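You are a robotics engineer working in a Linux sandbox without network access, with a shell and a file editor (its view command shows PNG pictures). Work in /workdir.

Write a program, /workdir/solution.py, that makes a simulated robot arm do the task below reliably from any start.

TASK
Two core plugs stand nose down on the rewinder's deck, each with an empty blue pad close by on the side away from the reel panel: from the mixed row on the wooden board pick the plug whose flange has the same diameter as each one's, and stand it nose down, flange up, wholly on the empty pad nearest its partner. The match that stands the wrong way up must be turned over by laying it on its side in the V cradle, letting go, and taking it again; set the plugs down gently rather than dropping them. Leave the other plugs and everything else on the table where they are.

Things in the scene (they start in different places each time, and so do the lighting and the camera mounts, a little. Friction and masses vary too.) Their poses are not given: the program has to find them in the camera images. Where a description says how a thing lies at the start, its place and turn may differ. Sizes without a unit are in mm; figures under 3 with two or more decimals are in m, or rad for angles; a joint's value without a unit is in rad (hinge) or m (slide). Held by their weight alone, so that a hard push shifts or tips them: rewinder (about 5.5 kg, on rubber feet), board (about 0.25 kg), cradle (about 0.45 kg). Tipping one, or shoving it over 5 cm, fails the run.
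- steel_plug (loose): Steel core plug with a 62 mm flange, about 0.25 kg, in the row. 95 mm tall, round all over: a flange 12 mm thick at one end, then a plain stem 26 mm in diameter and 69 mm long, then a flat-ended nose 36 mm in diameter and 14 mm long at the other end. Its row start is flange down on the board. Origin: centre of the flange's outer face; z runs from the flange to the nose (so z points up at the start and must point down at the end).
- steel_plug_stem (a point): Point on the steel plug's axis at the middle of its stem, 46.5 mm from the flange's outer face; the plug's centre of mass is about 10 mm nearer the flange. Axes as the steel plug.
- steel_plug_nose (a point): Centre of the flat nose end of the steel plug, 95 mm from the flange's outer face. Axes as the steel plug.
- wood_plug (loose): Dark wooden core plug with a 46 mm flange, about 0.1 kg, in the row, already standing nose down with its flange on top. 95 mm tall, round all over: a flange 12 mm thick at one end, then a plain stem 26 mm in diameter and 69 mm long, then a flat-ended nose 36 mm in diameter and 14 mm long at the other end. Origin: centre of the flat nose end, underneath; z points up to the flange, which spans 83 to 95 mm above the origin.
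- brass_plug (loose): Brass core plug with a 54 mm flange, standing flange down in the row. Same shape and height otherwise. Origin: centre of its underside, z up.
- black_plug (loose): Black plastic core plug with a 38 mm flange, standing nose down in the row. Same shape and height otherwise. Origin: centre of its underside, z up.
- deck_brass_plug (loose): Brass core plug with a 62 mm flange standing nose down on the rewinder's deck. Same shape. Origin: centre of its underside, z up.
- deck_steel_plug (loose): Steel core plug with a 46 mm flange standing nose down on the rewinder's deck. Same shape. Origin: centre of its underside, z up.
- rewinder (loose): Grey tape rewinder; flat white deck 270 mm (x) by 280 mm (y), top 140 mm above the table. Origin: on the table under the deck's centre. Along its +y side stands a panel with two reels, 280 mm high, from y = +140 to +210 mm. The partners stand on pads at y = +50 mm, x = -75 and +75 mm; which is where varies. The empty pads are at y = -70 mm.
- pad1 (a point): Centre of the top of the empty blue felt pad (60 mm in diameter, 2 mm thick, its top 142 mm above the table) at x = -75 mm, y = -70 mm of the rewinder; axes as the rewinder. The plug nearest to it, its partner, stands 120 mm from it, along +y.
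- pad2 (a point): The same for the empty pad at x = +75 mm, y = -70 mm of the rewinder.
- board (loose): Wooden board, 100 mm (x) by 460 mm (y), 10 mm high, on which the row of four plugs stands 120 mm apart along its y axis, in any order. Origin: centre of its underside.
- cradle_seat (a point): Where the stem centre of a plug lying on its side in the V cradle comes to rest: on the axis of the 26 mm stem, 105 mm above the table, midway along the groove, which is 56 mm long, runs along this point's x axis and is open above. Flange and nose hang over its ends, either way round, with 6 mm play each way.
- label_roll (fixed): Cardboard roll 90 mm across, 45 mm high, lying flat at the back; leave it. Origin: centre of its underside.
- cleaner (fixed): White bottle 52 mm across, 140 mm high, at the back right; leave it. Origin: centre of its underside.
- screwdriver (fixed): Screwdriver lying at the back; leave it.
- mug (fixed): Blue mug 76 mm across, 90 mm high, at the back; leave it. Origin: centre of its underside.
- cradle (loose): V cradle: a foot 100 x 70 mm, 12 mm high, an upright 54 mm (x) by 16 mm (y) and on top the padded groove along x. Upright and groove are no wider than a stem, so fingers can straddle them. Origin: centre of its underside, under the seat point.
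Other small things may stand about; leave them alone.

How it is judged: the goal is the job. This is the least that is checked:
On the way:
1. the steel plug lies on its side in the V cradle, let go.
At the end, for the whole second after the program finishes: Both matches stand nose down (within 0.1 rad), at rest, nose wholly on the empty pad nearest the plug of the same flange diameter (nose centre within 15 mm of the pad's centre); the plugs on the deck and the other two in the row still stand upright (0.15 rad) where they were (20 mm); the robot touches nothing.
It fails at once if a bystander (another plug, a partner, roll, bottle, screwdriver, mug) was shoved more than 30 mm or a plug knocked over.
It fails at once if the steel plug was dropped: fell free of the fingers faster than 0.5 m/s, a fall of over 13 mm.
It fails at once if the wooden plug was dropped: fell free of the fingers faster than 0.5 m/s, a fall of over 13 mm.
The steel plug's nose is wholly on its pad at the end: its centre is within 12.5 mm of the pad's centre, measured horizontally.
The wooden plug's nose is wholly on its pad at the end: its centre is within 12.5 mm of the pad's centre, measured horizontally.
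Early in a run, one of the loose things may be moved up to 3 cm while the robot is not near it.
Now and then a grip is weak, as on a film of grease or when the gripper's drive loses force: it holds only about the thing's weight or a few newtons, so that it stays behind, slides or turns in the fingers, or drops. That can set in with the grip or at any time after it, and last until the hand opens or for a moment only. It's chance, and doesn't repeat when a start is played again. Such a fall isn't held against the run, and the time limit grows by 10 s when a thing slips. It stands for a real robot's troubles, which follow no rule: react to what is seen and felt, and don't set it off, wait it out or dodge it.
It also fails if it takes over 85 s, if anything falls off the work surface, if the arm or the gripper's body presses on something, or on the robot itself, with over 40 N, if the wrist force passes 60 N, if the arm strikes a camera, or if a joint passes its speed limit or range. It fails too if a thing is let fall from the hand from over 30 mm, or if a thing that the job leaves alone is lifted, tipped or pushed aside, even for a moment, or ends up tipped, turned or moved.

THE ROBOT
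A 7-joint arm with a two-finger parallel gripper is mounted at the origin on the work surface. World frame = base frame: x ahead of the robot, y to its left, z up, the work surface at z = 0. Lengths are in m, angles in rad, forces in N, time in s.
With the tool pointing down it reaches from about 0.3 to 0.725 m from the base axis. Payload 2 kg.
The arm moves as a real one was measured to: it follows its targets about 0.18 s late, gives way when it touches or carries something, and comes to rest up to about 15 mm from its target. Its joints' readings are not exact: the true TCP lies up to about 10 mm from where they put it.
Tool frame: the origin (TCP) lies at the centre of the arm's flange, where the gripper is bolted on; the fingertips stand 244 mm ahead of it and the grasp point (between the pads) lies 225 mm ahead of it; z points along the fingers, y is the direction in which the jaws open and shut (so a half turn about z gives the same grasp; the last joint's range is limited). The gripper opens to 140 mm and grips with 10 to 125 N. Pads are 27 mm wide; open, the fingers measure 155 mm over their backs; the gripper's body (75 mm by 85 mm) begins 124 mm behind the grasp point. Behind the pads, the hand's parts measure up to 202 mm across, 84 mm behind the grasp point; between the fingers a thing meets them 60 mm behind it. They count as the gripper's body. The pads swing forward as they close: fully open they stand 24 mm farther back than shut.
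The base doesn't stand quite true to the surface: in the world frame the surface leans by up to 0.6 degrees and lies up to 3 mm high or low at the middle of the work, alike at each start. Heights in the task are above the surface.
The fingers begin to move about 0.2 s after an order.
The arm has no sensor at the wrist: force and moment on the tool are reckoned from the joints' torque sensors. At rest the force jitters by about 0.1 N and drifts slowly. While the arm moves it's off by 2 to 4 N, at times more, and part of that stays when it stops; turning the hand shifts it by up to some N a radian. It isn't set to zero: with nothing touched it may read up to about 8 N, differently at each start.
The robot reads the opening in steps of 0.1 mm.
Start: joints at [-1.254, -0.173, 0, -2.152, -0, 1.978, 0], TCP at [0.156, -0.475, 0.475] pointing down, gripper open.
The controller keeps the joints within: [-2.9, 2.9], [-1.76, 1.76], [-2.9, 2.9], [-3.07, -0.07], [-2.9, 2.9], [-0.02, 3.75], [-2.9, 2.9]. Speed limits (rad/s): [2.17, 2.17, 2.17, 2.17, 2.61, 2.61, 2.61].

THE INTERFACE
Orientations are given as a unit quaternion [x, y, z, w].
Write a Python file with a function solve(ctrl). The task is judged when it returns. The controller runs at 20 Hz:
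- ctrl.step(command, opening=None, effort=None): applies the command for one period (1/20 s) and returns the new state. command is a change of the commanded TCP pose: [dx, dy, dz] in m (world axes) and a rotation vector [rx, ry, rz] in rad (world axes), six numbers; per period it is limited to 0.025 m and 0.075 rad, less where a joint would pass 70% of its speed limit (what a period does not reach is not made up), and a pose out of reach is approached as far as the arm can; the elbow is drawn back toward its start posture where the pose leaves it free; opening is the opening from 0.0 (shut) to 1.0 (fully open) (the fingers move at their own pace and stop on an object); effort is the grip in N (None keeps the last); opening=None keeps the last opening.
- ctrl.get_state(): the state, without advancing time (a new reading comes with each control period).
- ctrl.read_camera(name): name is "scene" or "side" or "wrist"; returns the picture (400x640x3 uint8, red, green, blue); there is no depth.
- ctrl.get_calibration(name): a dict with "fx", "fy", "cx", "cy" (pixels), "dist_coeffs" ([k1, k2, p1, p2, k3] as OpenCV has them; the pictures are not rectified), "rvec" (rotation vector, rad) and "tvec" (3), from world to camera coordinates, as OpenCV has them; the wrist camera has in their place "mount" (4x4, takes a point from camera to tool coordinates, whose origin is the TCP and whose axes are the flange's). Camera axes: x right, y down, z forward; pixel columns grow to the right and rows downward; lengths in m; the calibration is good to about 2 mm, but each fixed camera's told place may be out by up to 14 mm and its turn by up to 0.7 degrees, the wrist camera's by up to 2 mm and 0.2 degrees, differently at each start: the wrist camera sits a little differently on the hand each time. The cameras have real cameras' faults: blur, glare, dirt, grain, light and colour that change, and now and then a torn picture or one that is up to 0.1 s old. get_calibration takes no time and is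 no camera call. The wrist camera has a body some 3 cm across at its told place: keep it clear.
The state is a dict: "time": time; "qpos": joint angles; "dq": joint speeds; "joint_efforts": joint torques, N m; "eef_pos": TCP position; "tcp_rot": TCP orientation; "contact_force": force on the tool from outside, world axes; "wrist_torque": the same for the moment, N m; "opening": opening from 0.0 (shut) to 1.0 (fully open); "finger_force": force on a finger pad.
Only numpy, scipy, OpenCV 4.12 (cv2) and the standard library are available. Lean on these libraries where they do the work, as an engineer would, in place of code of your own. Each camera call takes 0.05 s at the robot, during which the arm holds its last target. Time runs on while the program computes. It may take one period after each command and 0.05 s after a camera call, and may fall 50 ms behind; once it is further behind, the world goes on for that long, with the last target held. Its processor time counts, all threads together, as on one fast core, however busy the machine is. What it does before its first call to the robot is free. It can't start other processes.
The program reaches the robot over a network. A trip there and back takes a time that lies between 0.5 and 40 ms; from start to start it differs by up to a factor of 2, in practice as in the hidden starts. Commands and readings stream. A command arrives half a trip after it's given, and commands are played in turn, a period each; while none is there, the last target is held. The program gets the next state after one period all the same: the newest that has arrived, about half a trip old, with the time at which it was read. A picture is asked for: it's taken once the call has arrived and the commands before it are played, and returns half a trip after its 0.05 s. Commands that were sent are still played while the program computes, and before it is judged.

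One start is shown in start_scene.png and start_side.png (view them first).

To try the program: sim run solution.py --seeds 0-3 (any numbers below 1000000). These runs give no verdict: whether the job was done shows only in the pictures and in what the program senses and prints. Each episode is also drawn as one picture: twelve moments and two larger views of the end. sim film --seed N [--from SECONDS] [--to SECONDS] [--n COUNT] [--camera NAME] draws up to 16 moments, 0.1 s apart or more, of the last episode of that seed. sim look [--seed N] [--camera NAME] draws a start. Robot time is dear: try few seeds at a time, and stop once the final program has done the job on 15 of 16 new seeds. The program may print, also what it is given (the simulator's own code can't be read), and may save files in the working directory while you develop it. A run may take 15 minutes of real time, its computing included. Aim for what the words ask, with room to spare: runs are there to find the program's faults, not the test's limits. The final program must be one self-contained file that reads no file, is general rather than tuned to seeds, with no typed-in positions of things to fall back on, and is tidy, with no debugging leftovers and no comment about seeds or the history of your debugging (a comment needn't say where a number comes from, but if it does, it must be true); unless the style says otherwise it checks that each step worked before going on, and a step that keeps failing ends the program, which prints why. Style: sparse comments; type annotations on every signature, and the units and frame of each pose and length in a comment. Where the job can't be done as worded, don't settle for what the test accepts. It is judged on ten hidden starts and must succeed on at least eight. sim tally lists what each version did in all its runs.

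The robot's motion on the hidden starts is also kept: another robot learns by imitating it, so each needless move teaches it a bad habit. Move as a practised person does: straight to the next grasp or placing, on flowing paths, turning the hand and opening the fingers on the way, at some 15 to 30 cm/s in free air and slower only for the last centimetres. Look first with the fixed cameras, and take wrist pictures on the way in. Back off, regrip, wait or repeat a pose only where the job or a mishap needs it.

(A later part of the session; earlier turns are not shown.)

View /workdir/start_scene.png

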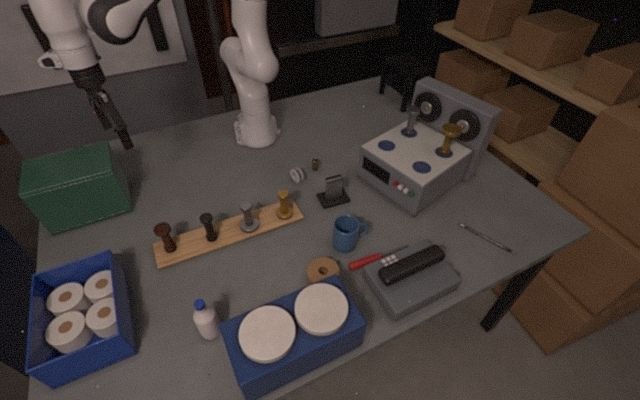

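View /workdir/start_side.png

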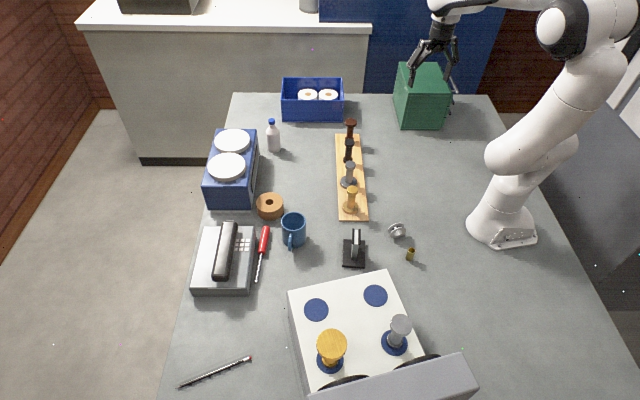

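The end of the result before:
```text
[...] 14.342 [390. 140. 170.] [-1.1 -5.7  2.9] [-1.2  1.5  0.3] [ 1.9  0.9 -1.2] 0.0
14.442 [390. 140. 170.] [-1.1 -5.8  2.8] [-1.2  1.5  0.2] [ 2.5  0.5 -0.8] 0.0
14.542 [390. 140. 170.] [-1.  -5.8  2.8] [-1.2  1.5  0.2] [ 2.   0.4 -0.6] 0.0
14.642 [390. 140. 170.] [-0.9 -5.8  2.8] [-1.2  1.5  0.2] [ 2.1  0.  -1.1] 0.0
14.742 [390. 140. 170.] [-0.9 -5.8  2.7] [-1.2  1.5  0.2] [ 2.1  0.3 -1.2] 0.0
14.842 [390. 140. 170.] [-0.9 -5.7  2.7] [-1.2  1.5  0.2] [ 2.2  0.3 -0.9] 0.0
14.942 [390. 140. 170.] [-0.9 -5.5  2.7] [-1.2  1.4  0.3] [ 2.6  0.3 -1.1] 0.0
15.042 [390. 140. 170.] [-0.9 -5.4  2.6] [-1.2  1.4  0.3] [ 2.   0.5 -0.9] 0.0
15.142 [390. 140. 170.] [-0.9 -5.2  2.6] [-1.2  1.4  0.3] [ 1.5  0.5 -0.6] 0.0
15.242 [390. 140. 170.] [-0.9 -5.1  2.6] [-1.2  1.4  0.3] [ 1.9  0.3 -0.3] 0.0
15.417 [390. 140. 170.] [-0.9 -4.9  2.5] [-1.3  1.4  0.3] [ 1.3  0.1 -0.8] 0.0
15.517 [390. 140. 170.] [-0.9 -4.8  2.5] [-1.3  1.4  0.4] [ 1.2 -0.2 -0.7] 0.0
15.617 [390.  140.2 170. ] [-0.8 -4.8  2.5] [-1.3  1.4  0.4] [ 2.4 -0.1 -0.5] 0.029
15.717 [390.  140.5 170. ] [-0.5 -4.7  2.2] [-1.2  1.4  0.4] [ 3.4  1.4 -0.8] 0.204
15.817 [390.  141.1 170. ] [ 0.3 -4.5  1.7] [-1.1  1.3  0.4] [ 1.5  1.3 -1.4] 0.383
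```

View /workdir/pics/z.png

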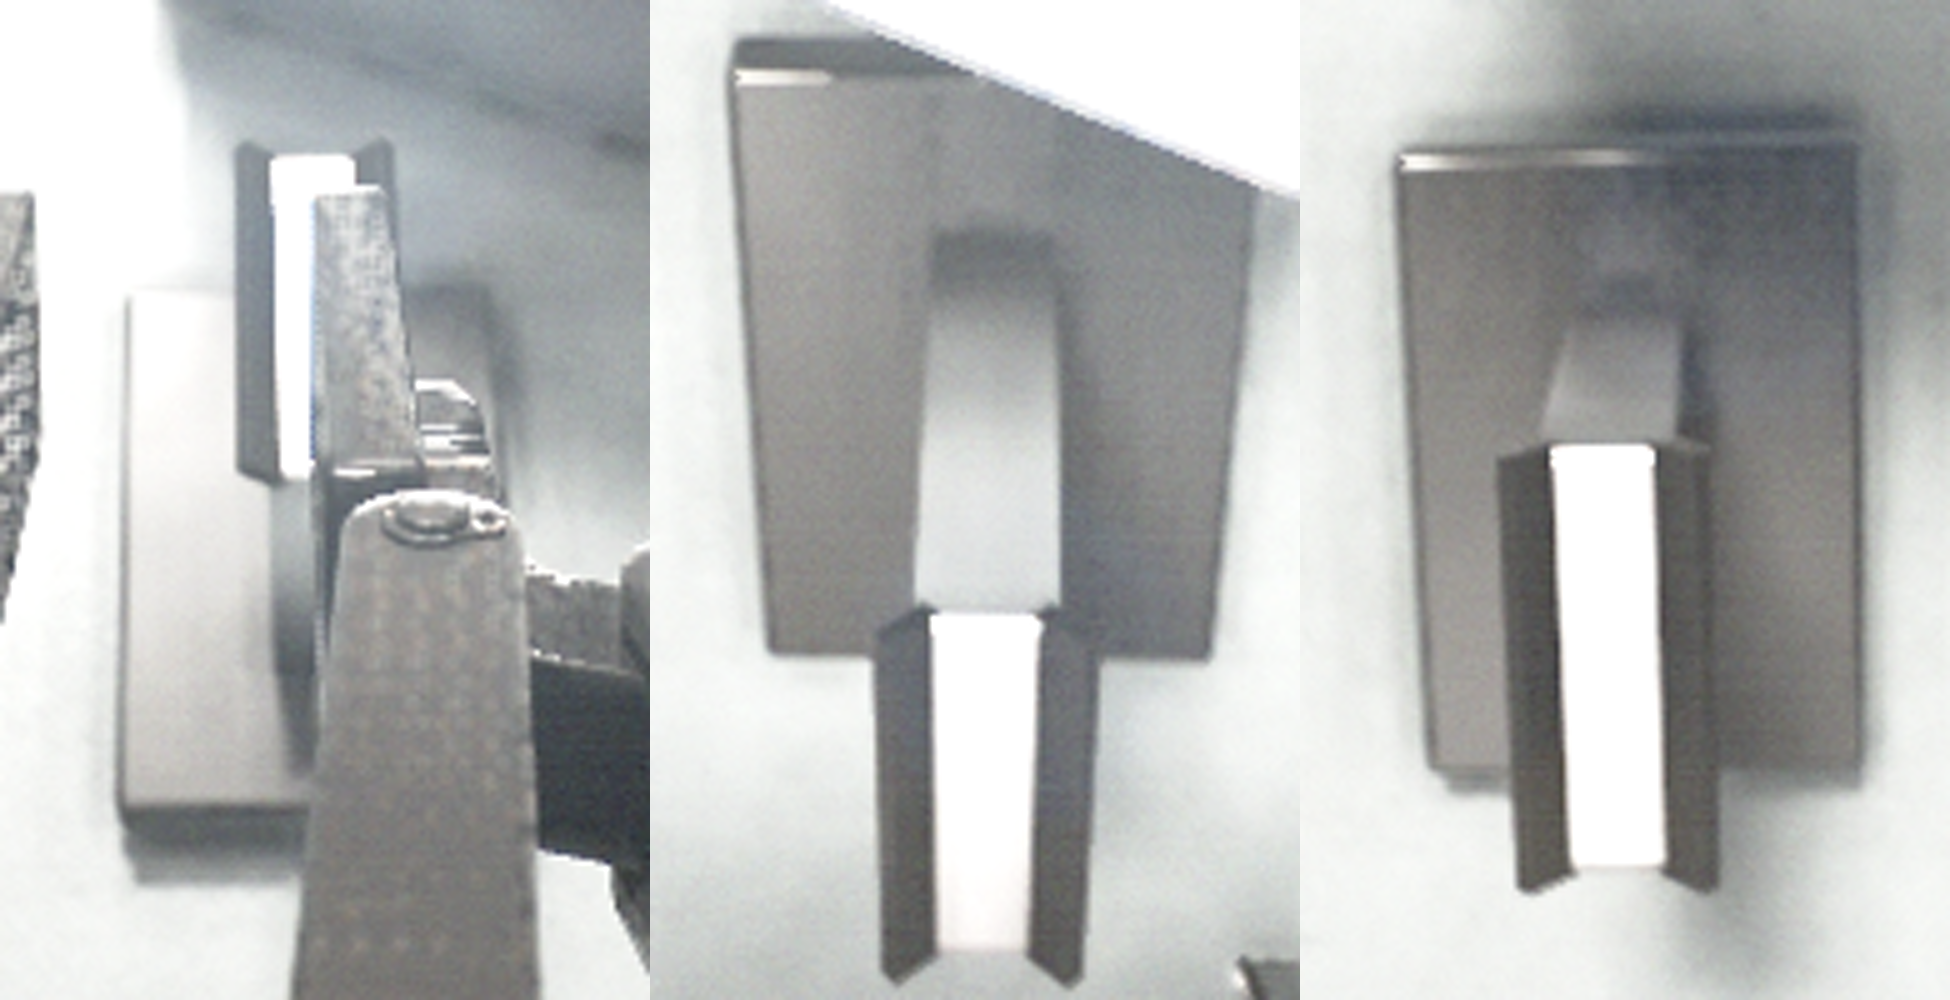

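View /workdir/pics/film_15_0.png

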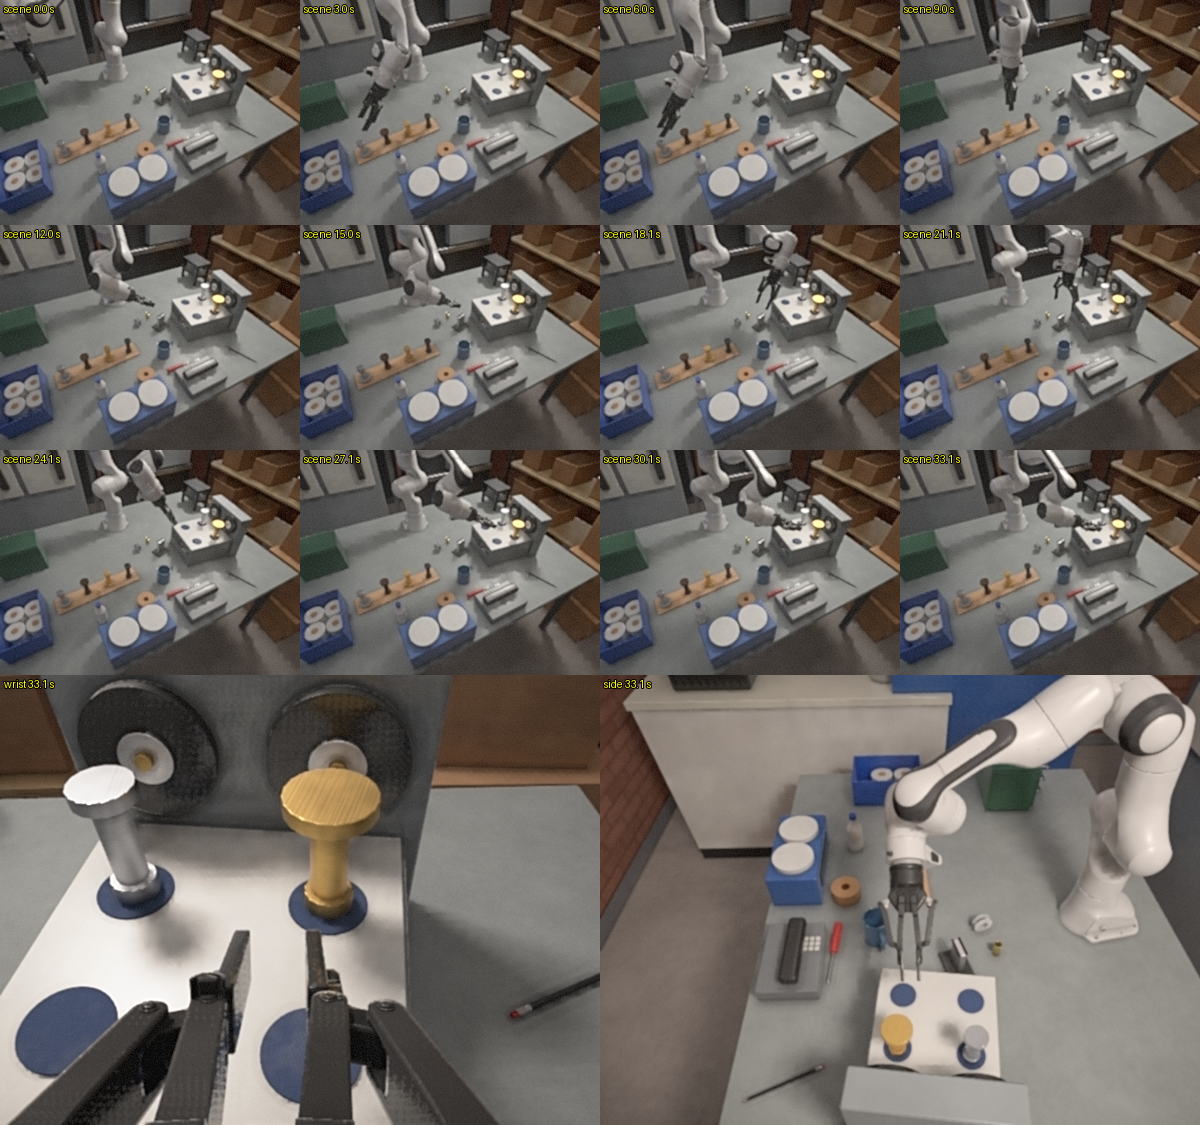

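```bash
cd /workdir; cat > p1_vision.py <<'E'
"""Stand the two matching core plugs nose down on the pads beside their partners.

Lengths are in m, angles in rad, forces in N, times in s. A pose is a 4x4 matrix from a
thing's own frame to the world frame, unless a comment names another frame.
"""
from __future__ import annotations

import itertools
from collections.abc import Callable, Iterable, Sequence
from dataclasses import dataclass
from functools import cached_property
from typing import Any

import cv2
import numpy as np
from scipy.optimize import linear_sum_assignment
from scipy.spatial.transform import Rotation

Array = np.ndarray
Outline = tuple[Array, Array]  # points (m) on visible edges and their unit tangents
Shape = Callable[[Array], Outline]  # eye point -> outline, both in the thing's frame

# Plug frame: origin on the flange's outer face, z towards the nose. Lengths in m.
PLUG_LENGTH, FLANGE_END, NOSE_START, STEM_MIDDLE = 0.095, 0.012, 0.083, 0.0465
STEM_RADIUS, NOSE_RADIUS = 0.013, 0.018
# Board, rewinder and cradle frames: origin on the table, z up. Lengths in m.
BOARD_WIDTH, BOARD_LENGTH, BOARD_TOP = 0.100, 0.460, 0.010
SLOTS = (-0.18, -0.06, 0.06, 0.18)
PAD_RADIUS, PAD_TOP, DECK_TOP = 0.030, 0.142, 0.140
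PAD_XS, EMPTY_PAD_Y, PARTNER_Y = (-0.075, 0.075), -0.070, 0.050
SEAT_HEIGHT, GROOVE_FLOOR, RAIL_HEIGHT, FOOT_TOP = 0.105, 0.092, 0.096, 0.012
# Tool frame, m.
GRASP_POINT = np.array([0.0, 0.0, 0.225])
FINGERTIP, FULL_OPENING = 0.244, 0.140
# Part of the table that is searched: world x and y ranges, m.
WORK_X, WORK_Y = (0.25, 0.75), (-0.65, 0.65)
UP = np.array([0.0, 0.0, 1.0])


class StepFailed(Exception):
    """A step did not work and cannot be made good."""


# ---------------------------------------------------------------- geometry

def make_pose(position: Sequence[float], yaw: float = 0.0, pitch: float = 0.0) -> Array:
    """Pose at a position (m); z leans by pitch from straight up towards the heading yaw."""
    pose = np.eye(4)
    pose[:3, :3] = Rotation.from_euler("ZY", [yaw, pitch]).as_matrix()
    pose[:3, 3] = position
    return pose


def transform(pose: Array, points: Array | Sequence[float]) -> Array:
    return np.asarray(points) @ pose[:3, :3].T + pose[:3, 3]


def wrap(angle: float, centre: float = 0.0, period: float = 2 * np.pi) -> float:
    """The equivalent of an angle that lies nearest to centre."""
    return (angle - centre + period / 2) % period - period / 2 + centre


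def heading(vector: Array) -> float:
    return float(np.arctan2(vector[1], vector[0]))


def corners(low: Sequence[float], high: Sequence[float]) -> Array:
    return np.array(list(itertools.product(*zip(low, high))))


def join(parts: Iterable[Outline]) -> Outline:
    points, tangents = zip(*parts)
    return np.vstack(points), np.vstack(tangents)


def line(start: Sequence[float], end: Sequence[float], count: int) -> Outline:
    span = np.subtract(end, start)
    points = start + np.outer((np.arange(count) + 0.5) / count, span)
    return points, np.tile(span / np.linalg.norm(span), (count, 1))


def circle(radius: float, centre: Sequence[float], count: int = 36) -> Outline:
    angle = np.linspace(0, 2 * np.pi, count, endpoint=False)
    cos, sin, zero = np.cos(angle), np.sin(angle), np.zeros(count)
    return centre + radius * np.c_[cos, sin, zero], np.c_[-sin, cos, zero]


def rectangle(half_x: float, half_y: float, z: float, counts: tuple[int, int]) -> Outline:
    return join(edge for s in (-1, 1) for edge in (
        line((-half_x, s * half_y, z), (half_x, s * half_y, z), counts[0]),
        line((s * half_x, -half_y, z), (s * half_x, half_y, z), counts[1])))


def behind_cylinder(points: Array, eye: Array, radius: float, low: float, high: float) -> Array:
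    """Which points a cylinder about the z axis, from low to high, hides from the eye."""
    ray = eye - points + 1e-9
    ends = (np.array([[low + 2e-4], [high - 2e-4]]) - points[:, 2]) / ray[:, 2]
    enter, leave = np.maximum(ends.min(0), 0), np.minimum(ends.max(0), 1)
    nearest = -np.sum(points[:, :2] * ray[:, :2], 1) / np.sum(ray[:, :2] ** 2, 1)
    closest = points[:, :2] + np.clip(nearest, enter, leave)[:, None] * ray[:, :2]
    return (enter < leave) & (np.linalg.norm(closest, axis=1) < radius - 2e-4)


@dataclass(frozen=True)
class Plug:
    name: str
    flange: float  # diameter, m
    starts_nose_up: bool

    @property
    def cylinders(self) -> list[tuple[float, float, float]]:
        """Radius, start and end along z (m, plug frame) of flange, stem and nose."""
        return [(self.flange / 2, 0.0, FLANGE_END), (STEM_RADIUS, FLANGE_END, NOSE_START),
                (NOSE_RADIUS, NOSE_START, PLUG_LENGTH)]

    def outline(self, eye: Array) -> Outline:
        parts = []
        for radius, low, high in self.cylinders:
            if radius > STEM_RADIUS:
                parts += [circle(radius, (0, 0, z), int(1500 * radius)) for z in (low, high)]
            spread = np.arccos(min(radius / max(np.hypot(*eye[:2]), 1e-6), 1.0))
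            for angle in (heading(eye) - spread, heading(eye) + spread):
                x, y = radius * np.cos(angle), radius * np.sin(angle)
                parts.append(line((x, y, low), (x, y, high), int(250 * (high - low))))
        points, tangents = join(parts)
        hidden = np.any([behind_cylinder(points, eye, *part) for part in self.cylinders], 0)
        return points[~hidden], tangents[~hidden]

    def solids(self, pose: Array) -> list[Array]:
        """Corner points (m, the pose's outer frame) of the plug's convex parts."""
        return [transform(pose, np.vstack([circle(r, (0, 0, z), 16)[0] for z in (low, high)]))
                for r, low, high in self.cylinders]


STEEL, WOOD = Plug("steel plug", 0.062, True), Plug("wooden plug", 0.046, False)
BRASS, BLACK = Plug("brass plug", 0.054, True), Plug("black plug", 0.038, False)


def standing(foot: Array, nose_up: bool) -> Array:
    """Pose of a plug that stands on a world point (m)."""
    return make_pose(foot) if nose_up else make_pose(foot + PLUG_LENGTH * UP, 0.0, np.pi)


def board_outline(eye: Array) -> Outline:
    return rectangle(BOARD_WIDTH / 2, BOARD_LENGTH / 2, BOARD_TOP, (12, 40))


def pads_outline(eye: Array) -> Outline:
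    parts = []
    for x in PAD_XS:
        parts.append(circle(PAD_RADIUS, (x, EMPTY_PAD_Y, PAD_TOP), 48))
        centre = np.array([x, PARTNER_Y, PAD_TOP])
        points, tangents = circle(PAD_RADIUS, centre, 32)
        free = ~behind_cylinder(points - centre, eye - centre, NOSE_RADIUS, 0.0, PLUG_LENGTH)
        parts.append((points[free], tangents[free]))
    return join(parts)


def cradle_outline(eye: Array) -> Outline:
    parts = [rectangle(0.027, 0.0063, GROOVE_FLOOR, (16, 5))]
    for s in (-1, 1):
        parts.append(line((-0.028, s * 0.0128, RAIL_HEIGHT), (0.028, s * 0.0128, RAIL_HEIGHT), 16))
        parts += [line((x, s * 0.007, GROOVE_FLOOR), (x, s * 0.012, RAIL_HEIGHT), 2)
                  for x in (-0.028, 0.028)]
    points, tangents = rectangle(0.050, 0.035, FOOT_TOP, (16, 12))
    hidden = np.any([behind_cylinder(points - (x, 0, 0), eye - (x, 0, 0), 0.014, FOOT_TOP, 0.1)
                     for x in (-0.018, 0.0, 0.018)], 0)
    return join(parts + [(points[~hidden], tangents[~hidden])])


def finger_solids(opening: float) -> list[Array]:
    """Corner points (m, tool frame) of pads and links at an opening (m)."""
    tip, inner = FINGERTIP - 0.024 * (opening / FULL_OPENING) ** 2, opening / 2
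    parts = [corners((-0.0135, inner, tip - back - 0.022), (0.0135, inner + 0.009, tip - back))
             for back in (0.0, 0.022, 0.044)]
    for knuckle, root in ((inner + 0.003, 0.004), (inner + 0.022, 0.045)):
        parts.append(np.vstack([
            corners((-0.02, knuckle, tip - 0.07), (0.02, knuckle + 0.022, tip - 0.055)),
            corners((-0.02, root, 0.10), (0.02, root + 0.03, 0.11))]))
    return parts + [part * (1, -1, 1) for part in parts]


# ---------------------------------------------------------------- fitting outlines to pictures

class View:
    """A rectified picture, its camera's pose, and convex solids that hide parts of it."""

    def __init__(self, image: Array, calibration: dict[str, Any], pose: Array,
                 solids: Sequence[Array] = ()) -> None:
        self.matrix = np.array([[calibration["fx"], 0, calibration["cx"]],
                                [0, calibration["fy"], calibration["cy"]], [0, 0, 1]])
        self.image = image.astype(np.float32)
        if np.any(calibration["dist_coeffs"]):
            self.image = cv2.undistort(self.image, self.matrix, calibration["dist_coeffs"])
        self.place(pose, solids)

    def place(self, pose: Array, solids: Sequence[Array] = ()) -> None:
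        """Set the camera's pose and the solids (m), both in the frame that fits will use."""
        self.eye = pose[:3, 3]
        self.projection = self.matrix @ np.linalg.inv(pose)[:3]
        self.free_depth = np.zeros(self.image.shape[:2], np.float32)
        self.free_depth[3:-3, 3:-3] = 1e3
        projected = [self.project(solid) for solid in solids]
        for pixels, depth in sorted(projected, key=lambda item: -item[1].mean()):
            if depth.min() > 0.02:
                hull = cv2.convexHull(np.round(pixels).astype(np.int32))
                cv2.fillConvexPoly(self.free_depth, hull, float(depth.mean()))
                cv2.polylines(self.free_depth, [hull], True, float(depth.mean()), 7)

    def project(self, points: Array) -> tuple[Array, Array]:
        """Pixels and depths (m) of points."""
        scaled = points @ self.projection[:, :3].T + self.projection[:, 3]
        return scaled[..., :2] / scaled[..., 2:], scaled[..., 2]

    def visible(self, pixels: Array, depth: Array) -> Array:
        return sample(self.free_depth, pixels, cv2.INTER_NEAREST) > depth

    @cached_property
    def tensor(self) -> Array:
        """Colour structure tensor (xx, xy, yy), scaled so that a faint edge is about 1."""
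        smooth = cv2.GaussianBlur(self.image, (0, 0), 0.9)
        dx, dy = (cv2.Sobel(smooth, cv2.CV_32F, *order, scale=1 / 8) for order in ((1, 0), (0, 1)))
        add = np.ones((1, 3), np.float32)
        xx, xy, yy = (cv2.transform(product, add) for product in (dx * dx, dx * dy, dy * dy))
        light = cv2.blur(cv2.transform(smooth, add), (25, 25))
        faint = 3 * np.median((xx + yy)[::7, ::7]) + (0.008 * light) ** 2 + 0.05
        return cv2.merge([xx / faint, xy / faint, yy / faint])

    @cached_property
    def wide_tensor(self) -> Array:
        trace = self.tensor[..., 0] + self.tensor[..., 2]
        return cv2.GaussianBlur(self.tensor * cv2.merge([9 / (9 + trace)] * 3), (0, 0), 1.0)

    def edges(self, shape: Shape, pose: Array) -> tuple[Array, Array]:
        """Points (m) of a shape's outline at a pose, and their unit normals in the picture."""
        points, tangents = shape(transform(np.linalg.inv(pose), self.eye))
        points, ahead = transform(pose, points), transform(pose, points + 1e-4 * tangents)
        along = self.project(ahead)[0] - self.project(points)[0]
        along /= np.linalg.norm(along, axis=1, keepdims=True) + 1e-12
        return points, np.c_[-along[:, 1], along[:, 0]].astype(np.float32)

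    def from_above(self, height: float, step: float) -> tuple[Array, Array]:
        """The work area as a map of the level plane at a height (m): colours, world points."""
        x, y = np.meshgrid(np.arange(*WORK_X, step), np.arange(*WORK_Y, step))
        points = np.dstack([x, y, np.full_like(x, height)])
        colours = cv2.remap(self.image, self.project(points)[0].astype(np.float32), None,
                            cv2.INTER_LINEAR, borderMode=cv2.BORDER_REPLICATE)
        return colours, points


def sample(image: Array, pixels: Array, method: int = cv2.INTER_LINEAR) -> Array:
    grid = pixels.astype(np.float32, copy=False).reshape(-1, *pixels.shape[-2:])
    return cv2.remap(image, grid, None, method).reshape(pixels.shape[:-1] + image.shape[2:])


def edge_strength(tensor: Array, pixels: Array, normals: Array) -> Array:
    """How much more the picture changes across an edge than along it."""
    values = sample(tensor, pixels)
    xx, xy, yy, nx, ny = (*np.moveaxis(values, -1, 0), *normals.T)
    across = np.maximum(xx * nx ** 2 + xy * (2 * nx * ny) + yy * ny ** 2, 0)
    return np.maximum(np.sqrt(across) - np.sqrt(np.maximum(xx + yy - across, 0)), 0)


@dataclass
class Fit:
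    pose: Array
    support: float  # share of the unhidden outline that lies on edges in the picture
    seen: float  # share of the outline that is not hidden

    @property
    def merit(self) -> float:
        return (self.support - 0.2) * np.sqrt(self.seen)


def refine(view: View, shape: Shape, start: Array, slack: Sequence[float]) -> Fit:
    """Pull an outline onto the nearest edges.

    slack: how far the start may be off along (m) and about (rad) the view frame's axes.
    """
    pose, moved = start.copy(), np.zeros(6)
    stiffness = np.diag(1 / np.maximum(slack, 1e-6) ** 2)
    offsets = np.arange(-8.0, 9.0)
    support = seen = 0.0
    for reach in (4.0, 3.0, 2.0, 1.5, 1.2, 1.0, 1.0):  # pixels
        points, normals = view.edges(shape, pose)
        pixels, depth = view.project(points)
        shown = view.visible(pixels, depth)
        if shown.sum() < 12:
            return Fit(pose, 0.0, 0.0)
        points, normals, pixels, depth = (a[shown] for a in (points, normals, pixels, depth))
        profile = edge_strength(view.tensor, pixels + offsets[:, None, None] * normals, normals)
        before, here, after = profile[:-2], profile[1:-1], profile[2:]
        peak = (here >= before) & (here > after)
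        miss = offsets[1:-1, None] + peak * (after - before) / np.maximum(
            2 * (2 * here - before - after), 1e-6)
        worth = peak * here ** 2 / (here ** 2 + 1) * np.exp(-0.5 * (miss / (1.3 * reach)) ** 2)
        best = (np.argmax(worth * here ** 0.25, 0), np.arange(len(points)))
        miss, weight = miss[best], worth[best]
        support, seen = float(weight.mean()), float(shown.mean())

        rows = view.projection[:, :3]
        pull = (normals @ rows[:2] - np.outer(np.sum(normals * pixels, 1), rows[2])) / depth[:, None]
        jacobian = np.c_[pull, np.cross(points - pose[:3, 3], pull)]
        weighted = jacobian.T * (weight / 4)
        step = np.linalg.solve(weighted @ jacobian + stiffness, weighted @ miss - stiffness @ moved)
        moved += step
        pose[:3, 3] += step[:3]
        pose[:3, :3] = Rotation.from_rotvec(step[3:]).as_matrix() @ pose[:3, :3]
    return Fit(pose, support, seen)


def grid(reach: float, step: float, axes: tuple[int, int] = (0, 1)) -> Array:
    """Shifts (m) that fill a disc in the plane of two axes."""
    ticks = step * np.arange(-round(reach / step), round(reach / step) + 1)
    pairs = np.dstack(np.meshgrid(ticks, ticks)).reshape(-1, 2)
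    return pairs[np.hypot(*pairs.T) <= reach + 1e-9] @ np.eye(3)[list(axes)]


def search(view: View, shape: Shape, starts: Sequence[Array], shifts: Array,
           slack: Sequence[float], keep: int = 3) -> Fit:
    """Try each start pose at each shift (m), refine the most promising, return the best."""
    trials = []
    moves = (shifts @ view.projection[:, :3].T).astype(np.float32)
    for start in starts:
        points, normals = (a[::2] for a in view.edges(shape, start))
        base = (points @ view.projection[:, :3].T + view.projection[:, 3]).astype(np.float32)
        u, v, depth = (moves[:, k, None] + base[:, k] for k in range(3))
        pixels = cv2.merge([u / depth, v / depth])
        shown = view.visible(pixels, depth)
        gain = (edge_strength(view.wide_tensor, pixels, normals) - 0.4) * shown
        score = gain.sum(1) / np.sqrt((shown.sum(1) + 1) * len(points))
        for _ in range(keep):
            best = np.argmax(score)
            trials.append((score[best], make_pose(shifts[best]) @ start))
            score[np.linalg.norm(shifts - shifts[best], axis=1) < 0.006] = -np.inf
    trials.sort(key=lambda trial: -trial[0])
    return max((refine(view, shape, pose, slack) for _, pose in trials[:keep]),
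               key=lambda fit: fit.merit)


def turned(pose: Array, angles: Iterable[float]) -> list[Array]:
    """The pose turned about its own z axis by each angle."""
    return [pose @ make_pose((0, 0, 0), angle) for angle in angles]


# ---------------------------------------------------------------- the survey with the fixed cameras

ON_TABLE = (0.02, 0.02, 0.0, 0.0, 0.0, 0.2)  # slack (m, rad) of a thing that slides and turns


def box_kernel(half_x: float, half_y: float, yaw: float, step: float, size: float,
               offset: tuple[float, float] = (0.0, 0.0)) -> Array:
    """Averaging kernel over a turned, offset box for a map with cells of step; all in m."""
    ticks = step * np.arange(-round(size / step), round(size / step) + 1)
    x, y = np.meshgrid(ticks, ticks)
    along = x * np.cos(yaw) + y * np.sin(yaw) - offset[0]
    across = y * np.cos(yaw) - x * np.sin(yaw) - offset[1]
    kernel = (np.clip((half_x - abs(along)) / step + 0.5, 0, 1)
              * np.clip((half_y - abs(across)) / step + 0.5, 0, 1))
    return (kernel / kernel.sum()).astype(np.float32)


def find_board(view: View) -> Fit:
    step = 0.008
    colours, points = view.from_above(BOARD_TOP, step)
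    warmth = np.log((colours[..., 0] + 4) / (colours[..., 2] + 4))
    warmth = np.clip(warmth - np.median(warmth), 0, 0.4)
    best = (-np.inf, np.eye(4))
    for yaw in np.arange(-np.pi / 2, np.pi / 2, 0.06):
        kernel = (box_kernel(BOARD_WIDTH / 2, BOARD_LENGTH / 2, yaw, step, 0.27)
                  - box_kernel(BOARD_WIDTH / 2 + 0.02, BOARD_LENGTH / 2 + 0.03, yaw, step, 0.27))
        response = cv2.filter2D(warmth, -1, kernel, borderType=cv2.BORDER_CONSTANT)
        _, score, _, (column, row) = cv2.minMaxLoc(response)
        if score > best[0]:
            best = (score, make_pose(points[row, column] * (1, 1, 0), yaw))
    return search(view, board_outline, turned(best[1], (-0.03, 0.0, 0.03)), grid(0.02, 0.003), ON_TABLE)


def patch_colour(view: View, centre: Array) -> Array:
    """Median colour of a small level patch about a world point (m)."""
    return np.median(sample(view.image, view.project(centre + grid(0.011, 0.003))[0]), 0)


def find_row(views: Sequence[View]) -> dict[Plug, Array]:
    """Poses of the four plugs on the board, told apart by outline and by colour."""
    plugs = (STEEL, WOOD, BRASS, BLACK)
    scores, feet = np.zeros((len(plugs), len(SLOTS))), []
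    for view in views:
        board = find_board(view)
        if board.support < 0.4:
            continue
        slots = transform(board.pose, [(0, y, BOARD_TOP) for y in SLOTS])
        feet.append(slots)
        for (i, plug), (j, foot) in itertools.product(enumerate(plugs), enumerate(slots)):
            scores[i, j] += refine(view, plug.outline, standing(foot, plug.starts_nose_up),
                                   (0.003, 0.003, 0, 0, 0, 0)).support
        tops = np.log([patch_colour(view, foot + PLUG_LENGTH * UP) + 3 for foot in slots])
        tops -= np.median(tops, 0)
        light, yellow, red = tops.mean(1), tops[:, 1] - tops[:, 2], tops[:, 0] - tops[:, 1]
        light = np.clip(light, -0.5, 0.5)
        scores += 0.5 * np.array([light - yellow, 2 * red - light, light + yellow, -2 * red - light])
    if not feet:
        raise StepFailed("the fixed cameras do not show the board")
    order = linear_sum_assignment(scores, maximize=True)[1]
    return {plug: standing(np.mean(feet, 0)[j], plug.starts_nose_up) for plug, j in zip(plugs, order)}


def find_rewinder(view: View) -> tuple[Array, dict[Plug, float]]:
    """The rewinder's pose, and for each match the x (m, rewinder frame) of its pad."""
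    step = 0.004
    colours, points = view.from_above(PAD_TOP, step)
    shade = np.log(colours[..., 0] + colours[..., 1] + 8)
    disc, ring = (cv2.getStructuringElement(cv2.MORPH_ELLIPSE, (n, n)) for n in (11, 21))
    ring[1:-1, 1:-1] -= cv2.getStructuringElement(cv2.MORPH_ELLIPSE, (19, 19))
    shade = cv2.GaussianBlur(shade, (0, 0), 0.8)
    contrast = cv2.filter2D(shade, -1, ring / ring.sum()) - cv2.dilate(shade, disc)
    rows, columns = np.nonzero(contrast == cv2.dilate(contrast, ring | 1))
    discs = points[rows, columns][np.argsort(-contrast[rows, columns])[:8]] * (1, 1, 0)
    fits = []
    for first, second in itertools.permutations(discs, 2):
        if abs(np.linalg.norm(second - first) - (PAD_XS[1] - PAD_XS[0])) < 0.015:
            pose = make_pose((first + second) / 2, heading(second - first))
            fits.append(refine(view, pads_outline, pose @ make_pose((0, -EMPTY_PAD_Y, 0)), ON_TABLE))
    best = max(fits, key=lambda fit: fit.merit, default=None)
    if best is None or best.support < 0.5:
        raise StepFailed("the fixed cameras do not show the rewinder's pads")

    def partner_support(plug: Plug, x: float) -> float:
        pose = standing(transform(best.pose, (x, PARTNER_Y, PAD_TOP)), False)
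        return refine(view, plug.outline, pose, (0.003, 0.003, 0, 0, 0, 0)).support

    pairings = [dict(zip((STEEL, WOOD), xs)) for xs in itertools.permutations(PAD_XS)]
    return best.pose, max(pairings, key=lambda p: sum(partner_support(*item) for item in p.items()))


def find_cradle(view: View) -> Array:
    """The cradle's pose, from the light strip between the groove's two dark rails."""
    step = 0.002
    colours, points = view.from_above(GROOVE_FLOOR, step)
    shade = np.log(colours.sum(2) + 20)
    best, best_yaw = np.full(shade.shape, -np.inf, np.float32), np.zeros(shade.shape)
    for yaw in np.arange(0, np.pi, np.pi / 18):
        band = cv2.filter2D(shade, -1, box_kernel(0.022, 0.002, yaw, step, 0.024))
        left, left_rail, right_rail, right = (
            cv2.warpAffine(band, np.float32([[1, 0, -y * np.sin(yaw) / step], [0, 1, y * np.cos(yaw) / step]]),
                           band.shape[::-1], borderMode=cv2.BORDER_REPLICATE)
            for y in (-0.018, -0.0095, 0.0095, 0.018))
        score = (band - np.maximum(left_rail, right_rail)
                 + 0.5 * np.minimum(np.minimum(left - left_rail, right - right_rail), 0.3))
        best_yaw[score > best] = yaw
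        best = np.maximum(best, score)
    rows, columns = np.nonzero(best == cv2.dilate(best, np.ones((21, 21))))
    fits = []
    for k in np.argsort(-best[rows, columns])[:4]:
        cell = rows[k], columns[k]
        start = make_pose(points[cell] * (1, 1, 0), best_yaw[cell])
        fit = search(view, cradle_outline, turned(start, (-0.08, 0.0, 0.08)), grid(0.012, 0.002), ON_TABLE, 2)
        fits.append((fit.support + 0.3 * best[cell], fit))
    fit = max(fits, key=lambda item: item[0])[1]
    if fit.support < 0.35:
        raise StepFailed("the fixed cameras do not show the cradle")
    return fit.pose
E
cat > t1.py <<'E'
import pickle,glob,time,sys
src=open('p1_vision.py').read()
src=src.replace("    order = linear_sum","    print(np.sort([scores[range(4),p].sum() for p in itertools.permutations(range(4))])[-2:].round(2),end=' ')\n    order = linear_sum")
src=src.replace("        if board.support < 0.4","        print('b',round(board.support,2),board.pose[:2,3].round(3),end=' ')\n        if board.support < 0.4")
src=src.replace("    return best.pose, max(pair","    print('pads',np.round([f.support for f in fits],2),np.round([sum(partner_support(*i) for i in p.items()) for p in pairings],2),end=' ')\n    return best.pose, max(pair")
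src=src.replace("    fit = max(fits, key=lambda item","    print('cr',np.round([f[0] for f in fits],2),round(fits[0][1].support,2),end=' ')\n    fit = max(fits, key=lambda item")
exec(src)
cv2.setNumThreads(1)
def fixed(d,n):
    c=d[n+'_c'];T=np.eye(4);T[:3,:3]=cv2.Rodrigues(c['rvec'])[0];T[:3,3]=c['tvec']
    return View(np.mean(d[n],0),c,np.linalg.inv(T))
def draw(im,v,shape,pose,col,k=2):
    for p in v.project(v.edges(shape,pose)[0])[0]: cv2.circle(im,tuple(np.round((p+.5)*k-.5).astype(int)),0 if k<2 else 1,col,-1)
out=[]
for f in sorted(glob.glob('d/g*.pkl')):
    d=pickle.load(open(f,'rb'));t=[time.process_time()]
    sc,si=fixed(d,'scene'),fixed(d,'side')
    row=find_row([sc,si]);t.append(time.process_time());rw,pads=find_rewinder(si);t.append(time.process_time());cr=find_cradle(si);t.append(time.process_time())
    print(np.diff(t).round(2));print('    ',[p.name[:3] for p in sorted(row,key=lambda p:row[p][1,3])],rw[:2,3].round(3),pads[STEEL],cr[:2,3].round(3),round(np.degrees(heading(cr[:,0]))))
    im=cv2.resize(si.image.astype('u1'),None,fx=2,fy=2)
    for p in row: draw(im,si,p.outline,row[p],(255,0,0) if p==STEEL else (0,255,0) if p==WOOD else (0,0,255))
    draw(im,si,pads_outline,rw,(255,0,0));draw(im,si,cradle_outline,cr,(0,255,0));out.append(im[200:760,520:840])
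cv2.imwrite('pics/o.png',np.vstack([np.hstack(out[i:i+6]) for i in range(0,12,6)])[...,::-1])
E
python3 t1.py
```

View /workdir/pics/o.png

```text
b 0.72 [ 0.496 -0.296] b 0.82 [ 0.508 -0.284] [6.27 7.44] pads [0.87 0.65 0.5  0.48] [0.67 1.4 ] cr [1.02 0.61 0.58 0.54] 0.65 [0.67 0.11 0.44]
     ['ste', 'woo', 'bra', 'bla'] [0.48  0.401] 0.075 [0.393 0.185] 109
b 0.79 [ 0.502 -0.299] b 0.91 [ 0.485 -0.301] [5.9  7.21] pads [0.61 0.9  0.28 0.31] [0.72 1.39] cr [0.96 0.47 0.48 0.42] 0.59 [0.61 0.11 0.44]
     ['ste', 'woo', 'bla', 'bra'] [0.458 0.365] 0.075 [0.429 0.143] 94
b 0.73 [ 0.598 -0.265] b 0.87 [ 0.598 -0.267] [6.2  7.47] pads [0.93 0.47 0.7  0.67 0.59 0.63] [0.86 1.42] cr [1.1  0.62 0.56 0.46] 0.76 [0.62 0.12 0.45]
     ['bla', 'bra', 'ste', 'woo'] [0.521 0.34 ] 0.075 [0.457 0.03 ] 99
b 0.78 [ 0.57  -0.226] b 0.88 [ 0.591 -0.22 ] [6.5 7.8] pads [0.9  0.48 0.66 0.52 0.28 0.27] [0.87 1.44] cr [0.88 0.74 0.45 0.38] 0.54 [0.62 0.12 0.44]
     ['bra', 'bla', 'ste', 'woo'] [0.524 0.312] 0.075 [0.492 0.088] 96
b 0.67 [ 0.421 -0.171] b 0.83 [ 0.443 -0.169] [6.7 7.7] pads [0.68 0.92 0.33 0.22] [0.68 1.31] cr [0.95 0.61 0.51 0.45] 0.56 [0.63 0.11 0.44]
     ['bra', 'bla', 'ste', 'woo'] [0.466 0.383] 0.075 [0.497 0.149] 89
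b 0.77 [ 0.51  -0.257] b 0.81 [ 0.517 -0.245] [6.1  7.42] pads [0.64 0.86 0.47 0.51] [1.27 0.65] cr [1.02 0.5  0.43 0.43] 0.73 [0.62 0.11 0.36]
     ['bla', 'ste', 'bra', 'woo'] [0.505 0.35 ] -0.075 [0.442 0.079] 77
b 0.72 [ 0.502 -0.221] b 0.84 [ 0.502 -0.212] [7.15 8.34] pads [0.69 0.92 0.29 0.26] [1.23 0.78] cr [0.96 0.54 0.56 0.48] 0.62 [0.5  0.08 0.37]
     ['woo', 'bla', 'bra', 'ste'] [0.483 0.358] -0.075 [0.448 0.109] 108
b 0.71 [ 0.535 -0.217] b 0.85 [ 0.552 -0.221] [6.04 7.24] pads [0.92 0.69] [0.66 1.43] cr [1.02 0.51 0.56 0.4 ] 0.75 [0.58 0.1  0.42]
     ['woo', 'ste', 'bra', 'bla'] [0.531 0.373] 0.075 [0.481 0.108] 104
b 0.71 [ 0.533 -0.185] b 0.83 [ 0.505 -0.198] [6.67 7.85] pads [0.94 0.68 0.23 0.32] [1.24 0.81] cr [0.94 0.67 0.54 0.43] 0.64 [0.54 0.07 0.3 ]
     ['ste', 'woo', 'bra', 'bla'] [0.487 0.353] -0.075 [0.416 0.117] 102
b 0.82 [ 0.545 -0.206] b 0.76 [ 0.557 -0.182] [6.57 7.67] pads [0.65 0.67 0.52 0.78 0.66 0.48] [1.32 0.73] cr [1.04 0.45 0.4  0.5 ] 0.66 [0.44 0.08 0.3 ]
     ['woo', 'bra', 'ste', 'bla'] [0.539 0.395] -0.075 [0.464 0.158] 112
b 0.75 [ 0.516 -0.194] b 0.89 [ 0.518 -0.189] [6.22 7.35] pads [0.7  0.93] [0.75 1.47] cr [1.12 0.44 0.44 0.5 ] 0.76 [0.42 0.07 0.33]
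     ['bra', 'woo', 'ste', 'bla'] [0.485 0.404] 0.075 [0.417 0.142] 80
b 0.66 [ 0.515 -0.316] b 0.81 [ 0.544 -0.31 ] [6.72 7.64] pads [0.66 0.96 0.23 0.27] [1.33 0.69] cr [0.93 0.54 0.49 0.62] 0.6 [0.55 0.07 0.31]
     ['bra', 'woo', 'ste', 'bla'] [0.506 0.373] -0.075 [0.472 0.145] 78
```

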